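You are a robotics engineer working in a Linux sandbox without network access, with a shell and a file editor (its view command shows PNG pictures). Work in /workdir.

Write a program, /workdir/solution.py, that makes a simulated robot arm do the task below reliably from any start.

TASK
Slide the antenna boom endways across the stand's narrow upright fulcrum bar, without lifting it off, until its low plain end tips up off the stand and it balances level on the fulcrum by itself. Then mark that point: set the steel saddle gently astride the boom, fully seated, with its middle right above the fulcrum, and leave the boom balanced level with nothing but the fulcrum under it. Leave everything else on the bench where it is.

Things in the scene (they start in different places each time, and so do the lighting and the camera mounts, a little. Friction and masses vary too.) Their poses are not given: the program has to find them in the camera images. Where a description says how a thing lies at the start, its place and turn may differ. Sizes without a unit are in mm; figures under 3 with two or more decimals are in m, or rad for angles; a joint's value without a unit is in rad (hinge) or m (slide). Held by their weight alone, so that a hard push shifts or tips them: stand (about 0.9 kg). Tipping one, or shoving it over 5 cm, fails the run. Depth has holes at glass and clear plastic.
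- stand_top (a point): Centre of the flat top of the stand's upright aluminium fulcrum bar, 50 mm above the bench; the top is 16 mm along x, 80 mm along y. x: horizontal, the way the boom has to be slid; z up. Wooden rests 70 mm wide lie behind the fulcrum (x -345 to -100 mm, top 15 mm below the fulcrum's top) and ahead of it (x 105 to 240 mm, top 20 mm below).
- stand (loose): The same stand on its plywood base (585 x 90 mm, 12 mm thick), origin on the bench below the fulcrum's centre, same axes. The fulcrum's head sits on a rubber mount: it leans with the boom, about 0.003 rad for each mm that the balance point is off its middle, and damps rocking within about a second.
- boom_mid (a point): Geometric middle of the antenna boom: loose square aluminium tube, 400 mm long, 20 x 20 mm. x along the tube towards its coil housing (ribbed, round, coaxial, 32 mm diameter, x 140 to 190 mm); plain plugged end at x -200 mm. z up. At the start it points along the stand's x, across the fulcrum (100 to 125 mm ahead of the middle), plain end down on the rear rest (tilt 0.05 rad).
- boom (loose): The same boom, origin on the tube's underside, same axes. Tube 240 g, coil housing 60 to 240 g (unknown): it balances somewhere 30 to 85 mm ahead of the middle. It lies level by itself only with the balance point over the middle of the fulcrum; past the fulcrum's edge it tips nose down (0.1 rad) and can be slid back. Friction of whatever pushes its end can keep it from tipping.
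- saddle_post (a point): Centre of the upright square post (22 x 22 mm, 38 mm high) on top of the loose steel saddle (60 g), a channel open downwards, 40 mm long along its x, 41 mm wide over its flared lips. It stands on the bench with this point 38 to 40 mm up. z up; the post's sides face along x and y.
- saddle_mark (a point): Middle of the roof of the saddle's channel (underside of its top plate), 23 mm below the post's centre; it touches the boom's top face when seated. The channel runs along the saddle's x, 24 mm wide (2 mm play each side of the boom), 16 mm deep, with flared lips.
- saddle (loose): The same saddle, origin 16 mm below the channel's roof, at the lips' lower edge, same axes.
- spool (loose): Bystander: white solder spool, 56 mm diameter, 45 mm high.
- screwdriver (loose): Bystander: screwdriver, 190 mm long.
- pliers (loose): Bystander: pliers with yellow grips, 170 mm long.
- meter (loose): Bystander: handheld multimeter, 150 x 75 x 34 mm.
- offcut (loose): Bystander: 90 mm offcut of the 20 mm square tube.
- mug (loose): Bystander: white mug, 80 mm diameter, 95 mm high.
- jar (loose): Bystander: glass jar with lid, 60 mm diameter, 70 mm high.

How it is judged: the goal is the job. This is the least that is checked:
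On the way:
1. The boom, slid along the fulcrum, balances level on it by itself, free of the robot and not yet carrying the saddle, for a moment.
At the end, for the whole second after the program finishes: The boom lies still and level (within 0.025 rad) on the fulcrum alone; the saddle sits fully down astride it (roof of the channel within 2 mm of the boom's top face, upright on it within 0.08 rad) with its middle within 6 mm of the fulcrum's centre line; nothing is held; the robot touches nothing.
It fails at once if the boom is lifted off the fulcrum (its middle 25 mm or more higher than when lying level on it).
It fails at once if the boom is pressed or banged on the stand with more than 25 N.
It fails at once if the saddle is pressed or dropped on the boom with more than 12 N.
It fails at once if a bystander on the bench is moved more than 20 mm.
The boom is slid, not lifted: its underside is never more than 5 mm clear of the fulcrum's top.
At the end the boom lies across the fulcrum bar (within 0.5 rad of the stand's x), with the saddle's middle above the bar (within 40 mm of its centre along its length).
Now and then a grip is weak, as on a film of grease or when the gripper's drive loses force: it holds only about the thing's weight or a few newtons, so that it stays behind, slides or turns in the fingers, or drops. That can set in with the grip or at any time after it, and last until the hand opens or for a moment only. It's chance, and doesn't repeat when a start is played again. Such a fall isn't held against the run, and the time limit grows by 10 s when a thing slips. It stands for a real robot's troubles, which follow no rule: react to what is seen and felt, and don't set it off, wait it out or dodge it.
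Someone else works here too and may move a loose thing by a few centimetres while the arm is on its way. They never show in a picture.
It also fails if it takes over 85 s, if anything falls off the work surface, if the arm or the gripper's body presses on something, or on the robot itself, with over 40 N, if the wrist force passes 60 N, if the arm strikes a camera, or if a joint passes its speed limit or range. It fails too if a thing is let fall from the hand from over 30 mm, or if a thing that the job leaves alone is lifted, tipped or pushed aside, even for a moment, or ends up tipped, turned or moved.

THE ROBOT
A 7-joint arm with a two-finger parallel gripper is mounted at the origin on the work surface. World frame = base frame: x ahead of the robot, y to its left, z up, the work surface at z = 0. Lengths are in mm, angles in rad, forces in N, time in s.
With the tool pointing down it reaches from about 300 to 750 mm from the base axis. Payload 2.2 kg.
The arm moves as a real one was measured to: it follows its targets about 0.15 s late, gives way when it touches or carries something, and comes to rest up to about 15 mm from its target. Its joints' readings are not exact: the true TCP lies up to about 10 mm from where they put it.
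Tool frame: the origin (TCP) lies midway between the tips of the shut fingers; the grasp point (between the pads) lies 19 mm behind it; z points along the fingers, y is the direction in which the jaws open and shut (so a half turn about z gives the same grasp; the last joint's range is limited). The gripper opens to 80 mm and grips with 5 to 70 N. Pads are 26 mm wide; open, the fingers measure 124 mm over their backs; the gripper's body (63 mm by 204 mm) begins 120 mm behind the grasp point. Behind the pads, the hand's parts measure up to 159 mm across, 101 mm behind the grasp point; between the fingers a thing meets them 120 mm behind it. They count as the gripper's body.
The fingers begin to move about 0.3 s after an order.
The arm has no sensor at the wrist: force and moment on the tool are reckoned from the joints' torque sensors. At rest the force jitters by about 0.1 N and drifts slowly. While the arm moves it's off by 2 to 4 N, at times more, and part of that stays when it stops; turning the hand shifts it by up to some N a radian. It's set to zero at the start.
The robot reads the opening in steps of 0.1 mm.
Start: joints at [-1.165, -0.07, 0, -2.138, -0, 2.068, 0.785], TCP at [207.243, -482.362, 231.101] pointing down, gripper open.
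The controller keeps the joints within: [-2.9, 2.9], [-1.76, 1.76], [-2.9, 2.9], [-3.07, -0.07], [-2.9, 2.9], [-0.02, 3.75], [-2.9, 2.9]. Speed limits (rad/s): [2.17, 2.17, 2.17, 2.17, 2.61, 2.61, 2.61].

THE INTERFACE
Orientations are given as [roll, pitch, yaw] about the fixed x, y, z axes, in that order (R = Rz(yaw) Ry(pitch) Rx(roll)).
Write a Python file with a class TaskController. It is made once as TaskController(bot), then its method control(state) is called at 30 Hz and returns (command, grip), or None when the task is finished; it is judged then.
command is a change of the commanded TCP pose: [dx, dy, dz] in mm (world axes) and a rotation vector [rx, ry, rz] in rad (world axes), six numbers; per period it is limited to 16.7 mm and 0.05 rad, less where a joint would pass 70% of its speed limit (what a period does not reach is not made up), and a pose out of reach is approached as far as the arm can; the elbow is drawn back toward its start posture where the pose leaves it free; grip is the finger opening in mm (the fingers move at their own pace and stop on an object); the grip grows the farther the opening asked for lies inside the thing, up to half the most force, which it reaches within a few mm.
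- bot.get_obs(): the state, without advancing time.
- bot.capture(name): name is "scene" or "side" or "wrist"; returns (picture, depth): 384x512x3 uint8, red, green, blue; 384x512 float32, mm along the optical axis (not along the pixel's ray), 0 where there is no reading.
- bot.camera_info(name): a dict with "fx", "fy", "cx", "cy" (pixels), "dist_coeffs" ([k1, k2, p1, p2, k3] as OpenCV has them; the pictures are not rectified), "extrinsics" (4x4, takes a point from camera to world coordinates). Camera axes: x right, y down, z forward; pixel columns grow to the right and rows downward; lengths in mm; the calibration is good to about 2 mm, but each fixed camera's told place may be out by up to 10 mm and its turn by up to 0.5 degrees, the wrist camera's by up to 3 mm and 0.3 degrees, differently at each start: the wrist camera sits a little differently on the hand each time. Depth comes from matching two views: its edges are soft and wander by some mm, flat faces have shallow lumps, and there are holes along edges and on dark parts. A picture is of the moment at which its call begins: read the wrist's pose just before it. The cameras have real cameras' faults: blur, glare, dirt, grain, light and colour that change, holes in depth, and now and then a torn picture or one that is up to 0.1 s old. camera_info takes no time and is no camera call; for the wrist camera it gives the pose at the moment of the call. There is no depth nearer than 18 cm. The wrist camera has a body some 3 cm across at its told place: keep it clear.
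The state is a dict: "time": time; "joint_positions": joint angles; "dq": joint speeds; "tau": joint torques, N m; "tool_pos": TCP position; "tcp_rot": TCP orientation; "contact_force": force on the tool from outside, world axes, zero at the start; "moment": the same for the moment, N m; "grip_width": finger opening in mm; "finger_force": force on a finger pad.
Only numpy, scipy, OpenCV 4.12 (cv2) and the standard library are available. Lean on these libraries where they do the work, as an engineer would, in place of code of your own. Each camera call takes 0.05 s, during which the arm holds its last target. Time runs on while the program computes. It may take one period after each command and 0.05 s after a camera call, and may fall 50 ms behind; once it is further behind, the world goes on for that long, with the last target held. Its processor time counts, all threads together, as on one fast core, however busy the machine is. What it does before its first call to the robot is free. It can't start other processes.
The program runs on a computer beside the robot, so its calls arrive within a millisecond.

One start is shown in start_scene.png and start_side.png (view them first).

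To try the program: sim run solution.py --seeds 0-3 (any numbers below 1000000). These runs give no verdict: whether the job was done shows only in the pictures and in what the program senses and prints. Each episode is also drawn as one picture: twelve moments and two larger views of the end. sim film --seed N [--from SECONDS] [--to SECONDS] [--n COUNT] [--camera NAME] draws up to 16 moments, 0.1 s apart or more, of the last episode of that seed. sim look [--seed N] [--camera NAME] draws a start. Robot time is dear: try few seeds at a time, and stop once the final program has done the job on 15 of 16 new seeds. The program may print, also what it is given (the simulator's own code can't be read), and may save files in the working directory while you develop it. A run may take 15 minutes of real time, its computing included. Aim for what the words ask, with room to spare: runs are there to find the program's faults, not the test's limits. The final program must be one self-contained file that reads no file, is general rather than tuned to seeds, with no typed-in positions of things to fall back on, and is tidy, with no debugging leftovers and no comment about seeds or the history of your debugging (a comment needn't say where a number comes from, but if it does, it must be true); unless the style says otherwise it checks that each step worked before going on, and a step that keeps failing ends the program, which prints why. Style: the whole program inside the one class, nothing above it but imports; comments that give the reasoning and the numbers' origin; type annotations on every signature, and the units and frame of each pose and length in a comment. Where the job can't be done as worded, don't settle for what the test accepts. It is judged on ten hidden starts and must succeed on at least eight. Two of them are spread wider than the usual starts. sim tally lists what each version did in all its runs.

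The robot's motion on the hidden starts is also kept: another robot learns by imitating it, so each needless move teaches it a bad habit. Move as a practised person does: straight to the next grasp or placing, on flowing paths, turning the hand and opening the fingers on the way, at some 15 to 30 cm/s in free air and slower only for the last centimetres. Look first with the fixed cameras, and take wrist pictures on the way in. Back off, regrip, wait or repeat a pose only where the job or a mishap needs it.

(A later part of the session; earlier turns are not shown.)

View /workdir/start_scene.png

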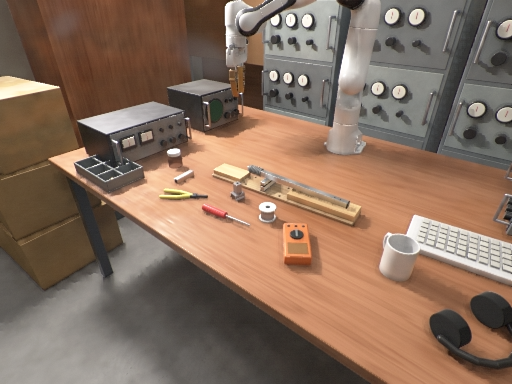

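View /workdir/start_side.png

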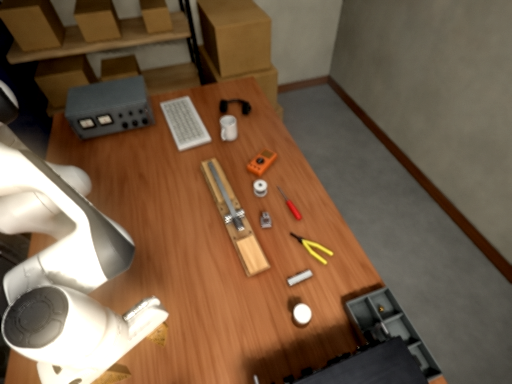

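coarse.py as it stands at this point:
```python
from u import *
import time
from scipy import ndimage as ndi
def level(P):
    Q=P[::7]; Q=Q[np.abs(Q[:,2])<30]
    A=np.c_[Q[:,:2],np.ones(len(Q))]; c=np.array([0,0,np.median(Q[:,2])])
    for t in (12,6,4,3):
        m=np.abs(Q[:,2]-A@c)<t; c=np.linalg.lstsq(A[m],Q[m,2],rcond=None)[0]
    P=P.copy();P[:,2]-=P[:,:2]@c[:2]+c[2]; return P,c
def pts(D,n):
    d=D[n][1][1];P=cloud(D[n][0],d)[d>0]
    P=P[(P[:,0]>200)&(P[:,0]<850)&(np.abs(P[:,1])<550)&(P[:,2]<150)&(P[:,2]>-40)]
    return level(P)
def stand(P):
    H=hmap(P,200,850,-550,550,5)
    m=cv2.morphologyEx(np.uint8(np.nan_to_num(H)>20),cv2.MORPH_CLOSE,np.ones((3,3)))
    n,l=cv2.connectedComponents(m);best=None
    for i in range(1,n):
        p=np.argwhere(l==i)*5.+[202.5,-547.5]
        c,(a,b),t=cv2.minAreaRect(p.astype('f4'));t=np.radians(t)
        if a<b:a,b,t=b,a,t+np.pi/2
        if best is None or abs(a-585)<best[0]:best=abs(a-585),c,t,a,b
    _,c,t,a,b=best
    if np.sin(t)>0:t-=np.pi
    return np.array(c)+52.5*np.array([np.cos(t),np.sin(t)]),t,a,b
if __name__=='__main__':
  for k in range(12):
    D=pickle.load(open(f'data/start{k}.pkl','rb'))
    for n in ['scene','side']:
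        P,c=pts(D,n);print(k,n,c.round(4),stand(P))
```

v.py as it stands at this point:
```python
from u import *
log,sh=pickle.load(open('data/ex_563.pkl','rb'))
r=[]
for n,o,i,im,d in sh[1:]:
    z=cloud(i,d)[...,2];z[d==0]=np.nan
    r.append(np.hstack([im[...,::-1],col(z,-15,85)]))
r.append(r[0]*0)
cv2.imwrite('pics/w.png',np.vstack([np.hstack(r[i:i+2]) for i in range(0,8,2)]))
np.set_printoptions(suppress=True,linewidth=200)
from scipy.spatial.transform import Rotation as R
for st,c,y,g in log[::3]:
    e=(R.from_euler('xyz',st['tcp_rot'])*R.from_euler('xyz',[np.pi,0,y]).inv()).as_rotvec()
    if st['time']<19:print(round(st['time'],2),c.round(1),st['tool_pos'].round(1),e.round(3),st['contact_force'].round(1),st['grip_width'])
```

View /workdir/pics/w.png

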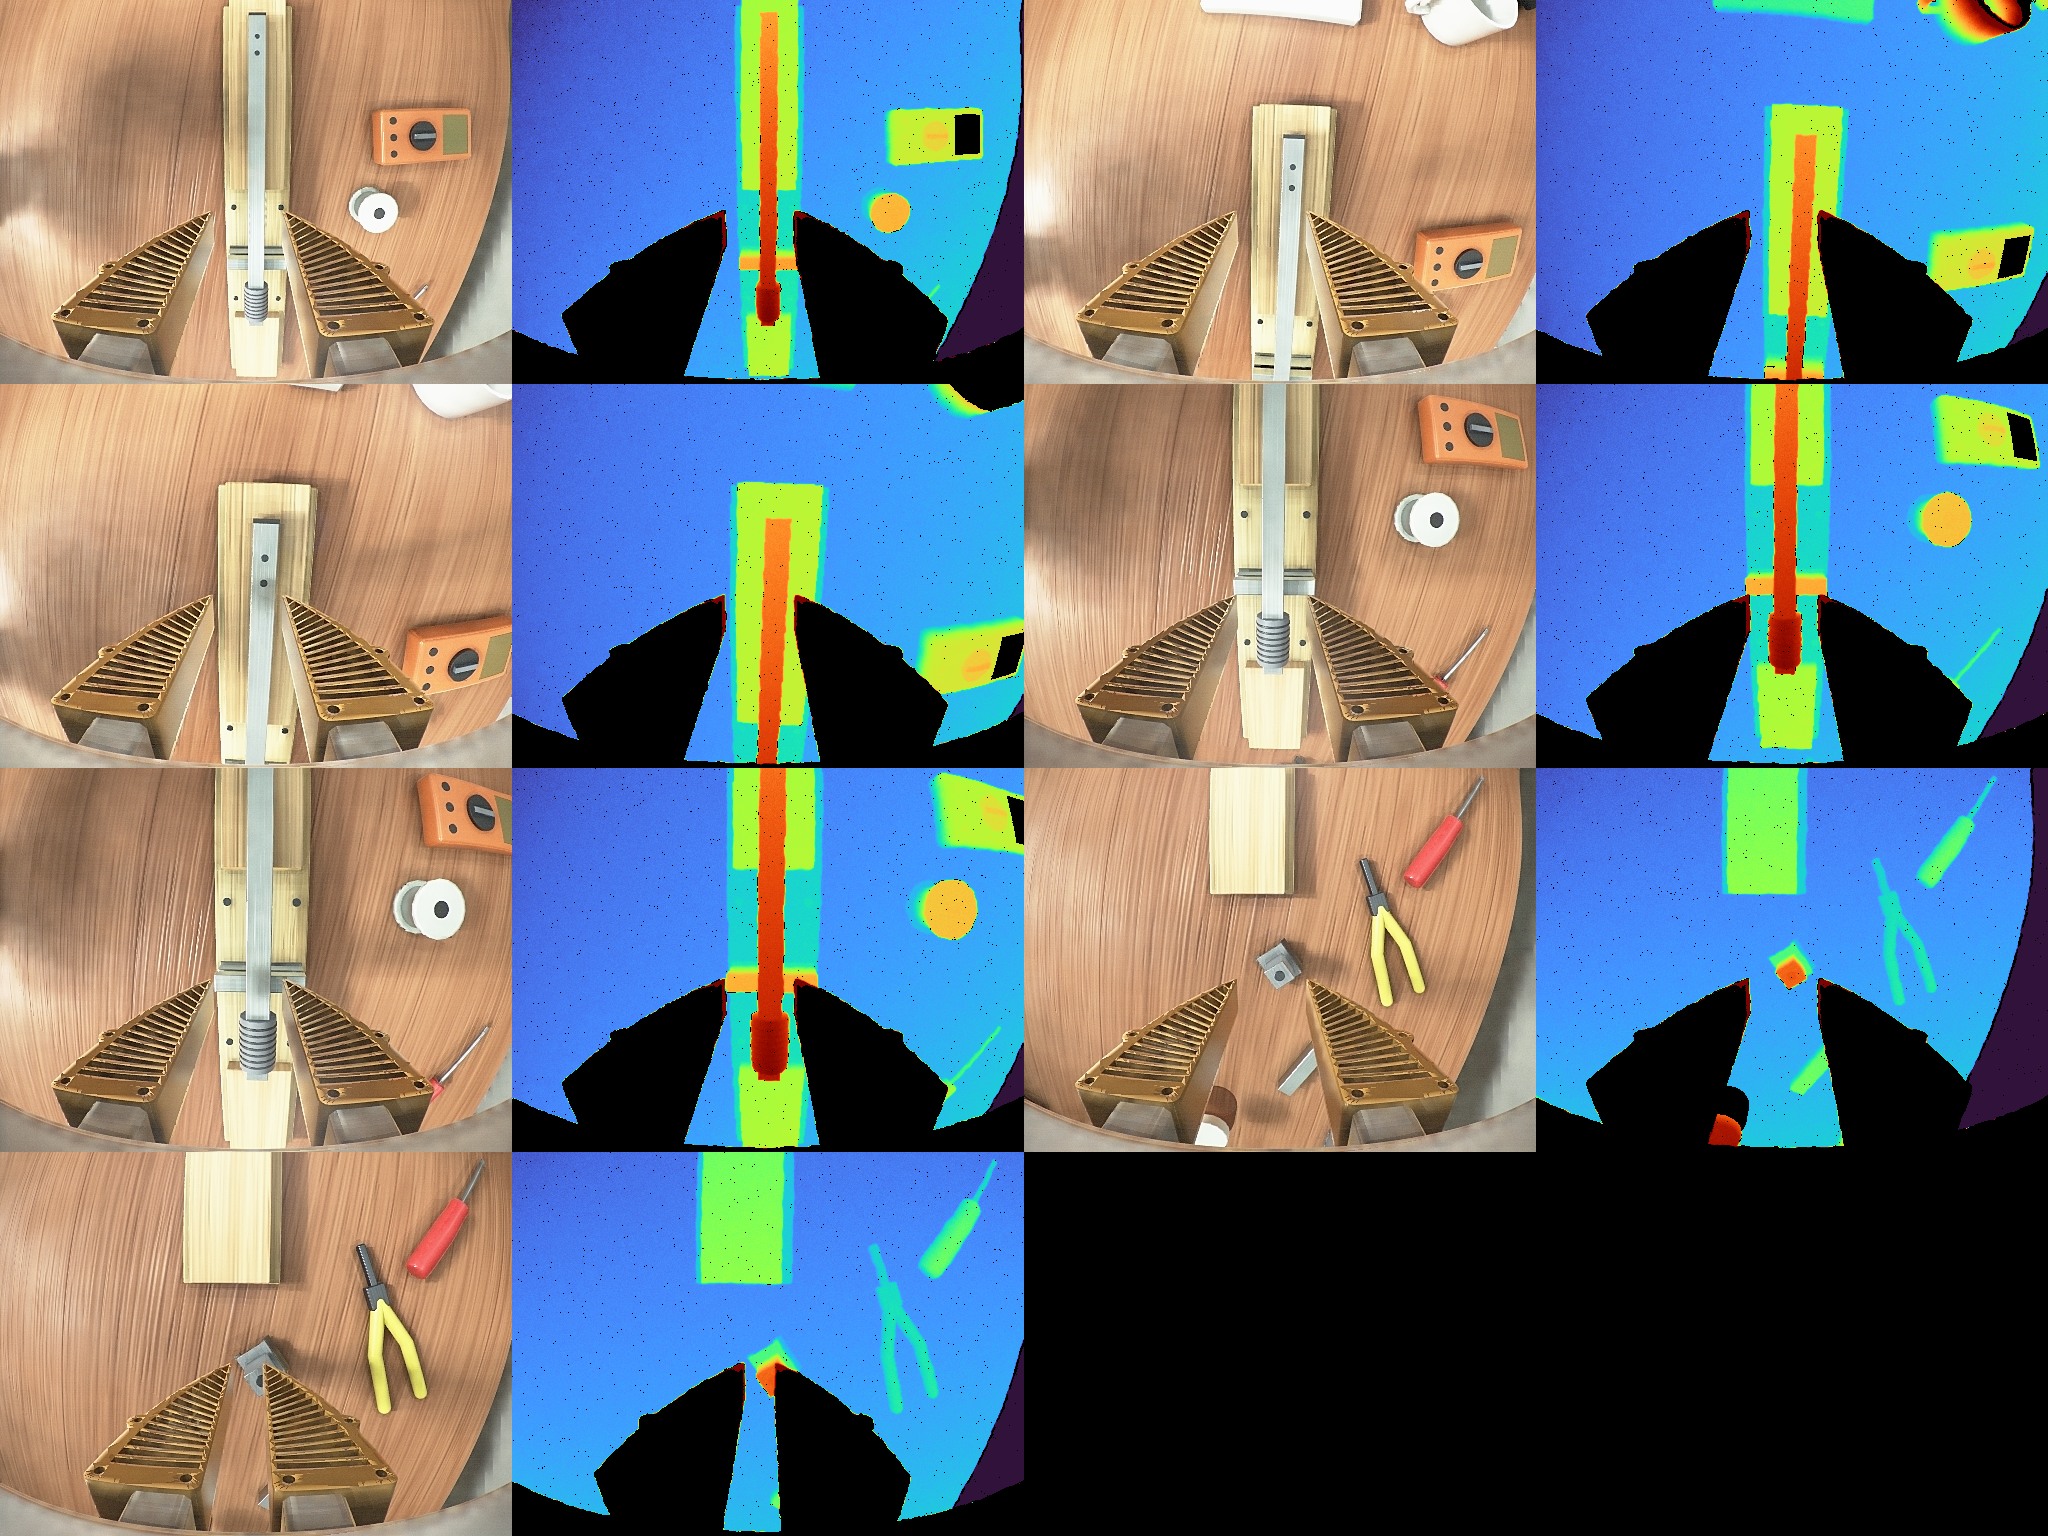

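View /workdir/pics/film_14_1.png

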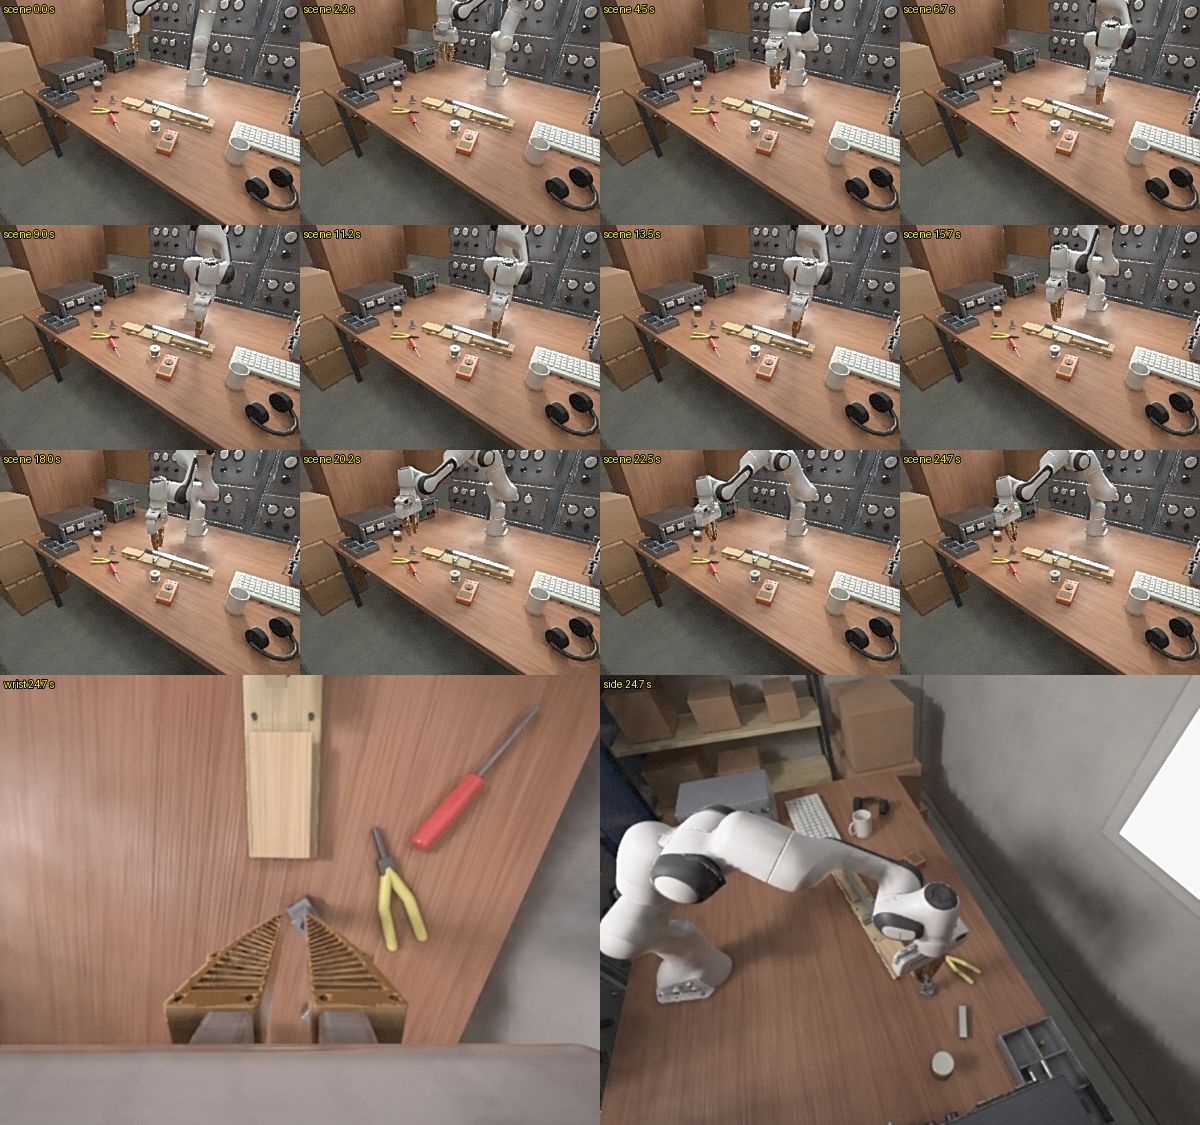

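```bash
cd /workdir; cat > v.py <<'E'
from coarse import *
log,sh=pickle.load(open('data/ex_563.pkl','rb'))
np.set_printoptions(suppress=True,linewidth=200,precision=4)
from scipy.spatial.transform import Rotation as R
c0,t,sd=sh[0];r=[]
M=np.array([[np.cos(t),-np.sin(t)],[np.sin(t),np.cos(t)]])
for n,o,i,im,d in sh[1:]:
    C=cloud(i,d);P,c=level(C[d>0]);Rt=R.from_euler('xyz',o['tcp_rot']).as_matrix()
    print(n,c,'z under tcp',o['tool_pos'][:2]@c[:2]+c[2],Rt.T@(i['extrinsics'][:3,3]-o['tool_pos']),o['joint_positions'])
    z=C[...,2]-C[...,:2]@c[:2]-c[2];z[d==0]=np.nan;r.append(col(z,-3,3))
    F=(C[d>0]-o['tool_pos'])@Rt;F=F[(F[:,2]<6)&(abs(F[:,0])<30)&(abs(F[:,1])<60)]
    for s in (1,-1):
        f=F[F[:,1]*s>0];print('  finger',o['grip_width'],len(f),np.percentile(f,[2,50,98],axis=0).T.round(1).tolist())
    P[:,:2]=(P[:,:2]-c0)@M
    if n[:3]!='sad':
      for x in range(-330,130,30):
        q=P[(abs(P[:,0]-x)<5)&(abs(P[:,1])<40)&(P[:,2]<80)]
        b=q[abs(q[:,2]-(70+.05*x))<4];s=q[abs(q[:,2]-(35 if x<-100 else 12 if x else 50))<4]
        if len(b)>5 and len(s)>5:print('   ',x,len(b),np.median(b[:,2]).round(2),b[:,2].std().round(2),np.percentile(b[:,1],[1,99]).round(1),np.median(s[:,2]).round(2))
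print(Rt.T@i['extrinsics'][:3,:3])
r.append(r[0]*0)
cv2.imwrite('pics/w.png',np.vstack([np.hstack(r[i:i+4]) for i in range(0,8,4)]))
n,o,i,im,d=sh[6];C=cloud(i,d);P,c=level(C[d>0]);z=C[...,2]-C[...,:2]@c[:2]-c[2];z[d==0]=np.nan
a=[cv2.resize(x[160:230,220:290],(700,700),interpolation=0) for x in (im[...,::-1],col(z,-5,65))]
a.append(cv2.resize(col(hmap(P,sd[0]-35,sd[0]+35,sd[1]-30,sd[1]+40,1),-5,65),(700,700),interpolation=0))
n,o,i,im,d=sh[5];C=cloud(i,d);P,c=level(C[d>0]);z=C[...,2]-C[...,:2]@c[:2]-c[2];z[d==0]=np.nan
b=[cv2.resize(x[140:280,190:330],(700,700),interpolation=0) for x in (im[...,::-1],col(z,5,75))]
b.append(cv2.resize(col(hmap(P,c0[0]-50,c0[0]+50,c0[1]-50,c0[1]+50,1),5,75),(700,700),interpolation=0))
cv2.imwrite('pics/h.png',np.vstack([np.hstack(a),np.hstack(b)]))
E
python3 v.py
```

View /workdir/pics/w.png

View /workdir/pics/h.png

```text
high [ 0.0212 -0.011  -6.4792] z under tcp 3.7438113845941627 [  72.5763    4.3707 -184.5379] [-0.0003  0.0432  0.2098 -2.0959 -0.0018  2.1489 -0.7461]
  finger 50.022 137 [[-22.2, 8.6, 13.1], [23.1, 24.5, 50.9], [-17.9, -9.0, 4.5]]
  finger 50.022 175 [[-24.0, 4.6, 12.8], [-52.4, -27.1, -26.0], [-19.3, -10.3, 4.7]]
    -300 128 55.2 1.13 [ 0.5 19.1] 34.94
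    -270 144 56.65 0.98 [-1.2 18.4] 35.17
    -240 151 58.15 1.2 [-1.7 17.8] 35.04
    -210 152 59.6 0.94 [-2.3 17.1] 35.15
    -180 146 61.01 0.89 [-2.9 15.5] 35.11
    -150 138 62.35 1.07 [-3.6 15. ] 35.22
    -120 143 63.93 1.1 [-4.2 14.7] 35.01
    -90 129 65.47 0.9 [-3.8 14.2] 12.3
    -60 126 66.98 1.0 [-5.4 13.9] 12.07
    -30 111 68.34 0.99 [-5.2 12.2] 12.02
    0 110 69.94 1.02 [-7.3 36.7] 49.59
    30 119 72.02 1.93 [-12.   15.4] 15.66
    60 62 74.49 2.07 [-12.8  15.2] 12.39
    90 16 73.61 0.65 [-6.8  8. ] 12.22
mid [ 0.0227 -0.004  -6.9022] z under tcp 3.649141525088563 [  72.5763    4.3612 -184.5003] [ 0.3199  0.1971  0.1526 -2.0788 -0.0303  2.2593 -0.502 ]
  finger 50.022 151 [[-21.2, 8.3, 13.3], [22.8, 24.5, 48.2], [-17.1, -8.6, 4.8]]
  finger 50.022 186 [[-20.7, 4.4, 13.0], [-53.3, -27.1, -26.0], [-18.6, -9.5, 4.4]]
    -300 226 55.38 0.92 [-1.4 17.4] 35.11
    -270 203 56.82 0.93 [-2.5 16.6] 35.09
    -240 186 58.33 0.76 [-2.1 15.4] 35.14
    -210 178 59.71 1.03 [-3.6 15.3] 35.16
    -180 170 61.25 0.99 [-4.1 27.8] 35.11
    -150 154 62.5 1.04 [-4.7 14.5] 35.05
    -120 119 63.86 0.84 [-4.2 14.1] 35.06
    -90 105 65.56 0.89 [-4.9 13.3] 12.12
    -60 89 67.06 0.82 [-5.7 11.1] 12.17
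    -30 78 68.27 0.75 [-5.4 11. ] 12.04
low [ 0.0225 -0.0033 -7.0443] z under tcp 3.6422793446622244 [  72.5882    4.3697 -184.5289] [ 0.3926  0.2798  0.0779 -2.0886 -0.0303  2.3471 -0.502 ]
  finger 50.022 170 [[-20.5, 8.7, 13.1], [23.0, 24.1, 40.4], [-17.1, -8.5, 4.8]]
  finger 50.022 191 [[-21.2, 4.1, 12.9], [-49.3, -27.2, -26.1], [-18.1, -9.4, 4.6]]
    -300 331 55.42 0.94 [-2.4 16.9] 35.12
    -270 317 56.94 0.99 [-3.4 16.4] 35.15
    -240 288 58.33 1.04 [-3.9 16.4] 35.04
    -210 248 59.72 0.92 [-4.3 14.3] 35.19
    -180 222 61.16 1.0 [-4.8 32.9] 35.08
    -150 185 62.65 0.95 [-5.6 13.8] 35.11
    -120 154 64.21 1.06 [-5.4 12.9] 34.95
    -90 115 65.51 0.9 [-5.3 11.8] 11.58
ful130 [ 0.0195 -0.0131 -6.9438] z under tcp 3.893274729543749 [  72.5916    4.3658 -184.5209] [ 0.1326  0.1662 -0.104  -2.1396  0.0061  2.3218 -0.9387]
  finger 50.022 138 [[-19.7, 8.9, 13.2], [23.0, 24.1, 42.9], [-17.7, -8.8, 4.6]]
  finger 50.022 195 [[-24.6, 3.7, 12.9], [-43.3, -27.0, -26.1], [-18.4, -9.6, 4.5]]
    -180 138 61.17 0.95 [-3.5 15.3] 35.1
    -150 248 62.54 0.93 [-4.2 14.4] 35.1
    -120 262 63.94 0.9 [-4.8 13.5] 35.07
    -90 249 65.3 0.82 [-5.2 12. ] 12.14
    -60 238 66.76 0.8 [-5.7 11.7] 12.03
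    -30 223 68.39 0.82 [-6.2 10.6] 12.03
    0 228 69.73 0.89 [-7.9 10.3] 49.72
    30 234 71.65 1.85 [-12.4  14.7] 12.08
    60 128 74.29 2.01 [-13.4  14.6] 12.02
    90 36 73.8 0.97 [-8.2  8.6] 12.33
ful95 [ 0.0194 -0.0133 -7.0146] z under tcp 3.6396605380035947 [  72.5985    4.3704 -184.5246] [ 0.0858  0.2215 -0.0566 -2.1423  0.0061  2.342  -0.9387]
  finger 50.022 158 [[-21.1, 8.2, 13.2], [23.1, 24.2, 52.0], [-19.1, -8.7, 4.4]]
  finger 50.022 189 [[-24.3, 4.5, 13.1], [-50.5, -27.2, -26.1], [-18.7, -9.5, 4.4]]
    -150 312 62.55 0.88 [-5.  13.9] 35.07
    -120 340 64.02 0.87 [-5.2 13.6] 35.12
    -90 347 65.49 0.8 [-6.3 11.8] 12.09
    -60 317 66.87 0.88 [-6.6 11. ] 12.2
    -30 303 68.41 0.71 [-6.9 10.9] 12.01
    0 303 69.75 0.87 [-8.2 11.8] 49.77
    30 297 72.03 1.96 [-13.6  14.5] 12.12
    60 176 74.63 2.04 [-13.9  14.8] 11.97
    90 39 73.6 0.64 [-8.4  8. ] 12.1
sad130 [ 0.011  -0.0249 -9.7027] z under tcp 4.77785269619085 [  72.5693    4.3672 -184.5202] [-0.3576  0.5751 -0.0925 -1.5096  0.0587  2.0982 -1.4268]
  finger 50.022 132 [[-15.3, 9.7, 13.1], [22.9, 24.5, 43.0], [-17.5, -9.6, 5.4]]
  finger 50.022 190 [[-22.9, 4.2, 12.9], [-49.2, -27.3, -26.0], [-18.2, -10.0, 4.9]]
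sad85 [ 0.011  -0.0251 -9.8744] z under tcp 4.506153716811632 [  72.5688    4.3692 -184.5331] [-0.3954  0.6403 -0.0468 -1.5094  0.0407  2.1279 -1.4268]
  finger 22.05 112 [[-17.0, 10.4, 12.6], [8.9, 11.3, 22.3], [-17.2, -7.9, 5.3]]
  finger 22.05 153 [[-21.7, 8.3, 13.1], [-34.9, -14.2, -12.1], [-19.3, -7.9, 4.6]]
[[ 0.0003 -0.9704 -0.2415]
 [ 1.      0.0005 -0.0009]
 [ 0.001  -0.2415  0.9704]]
```

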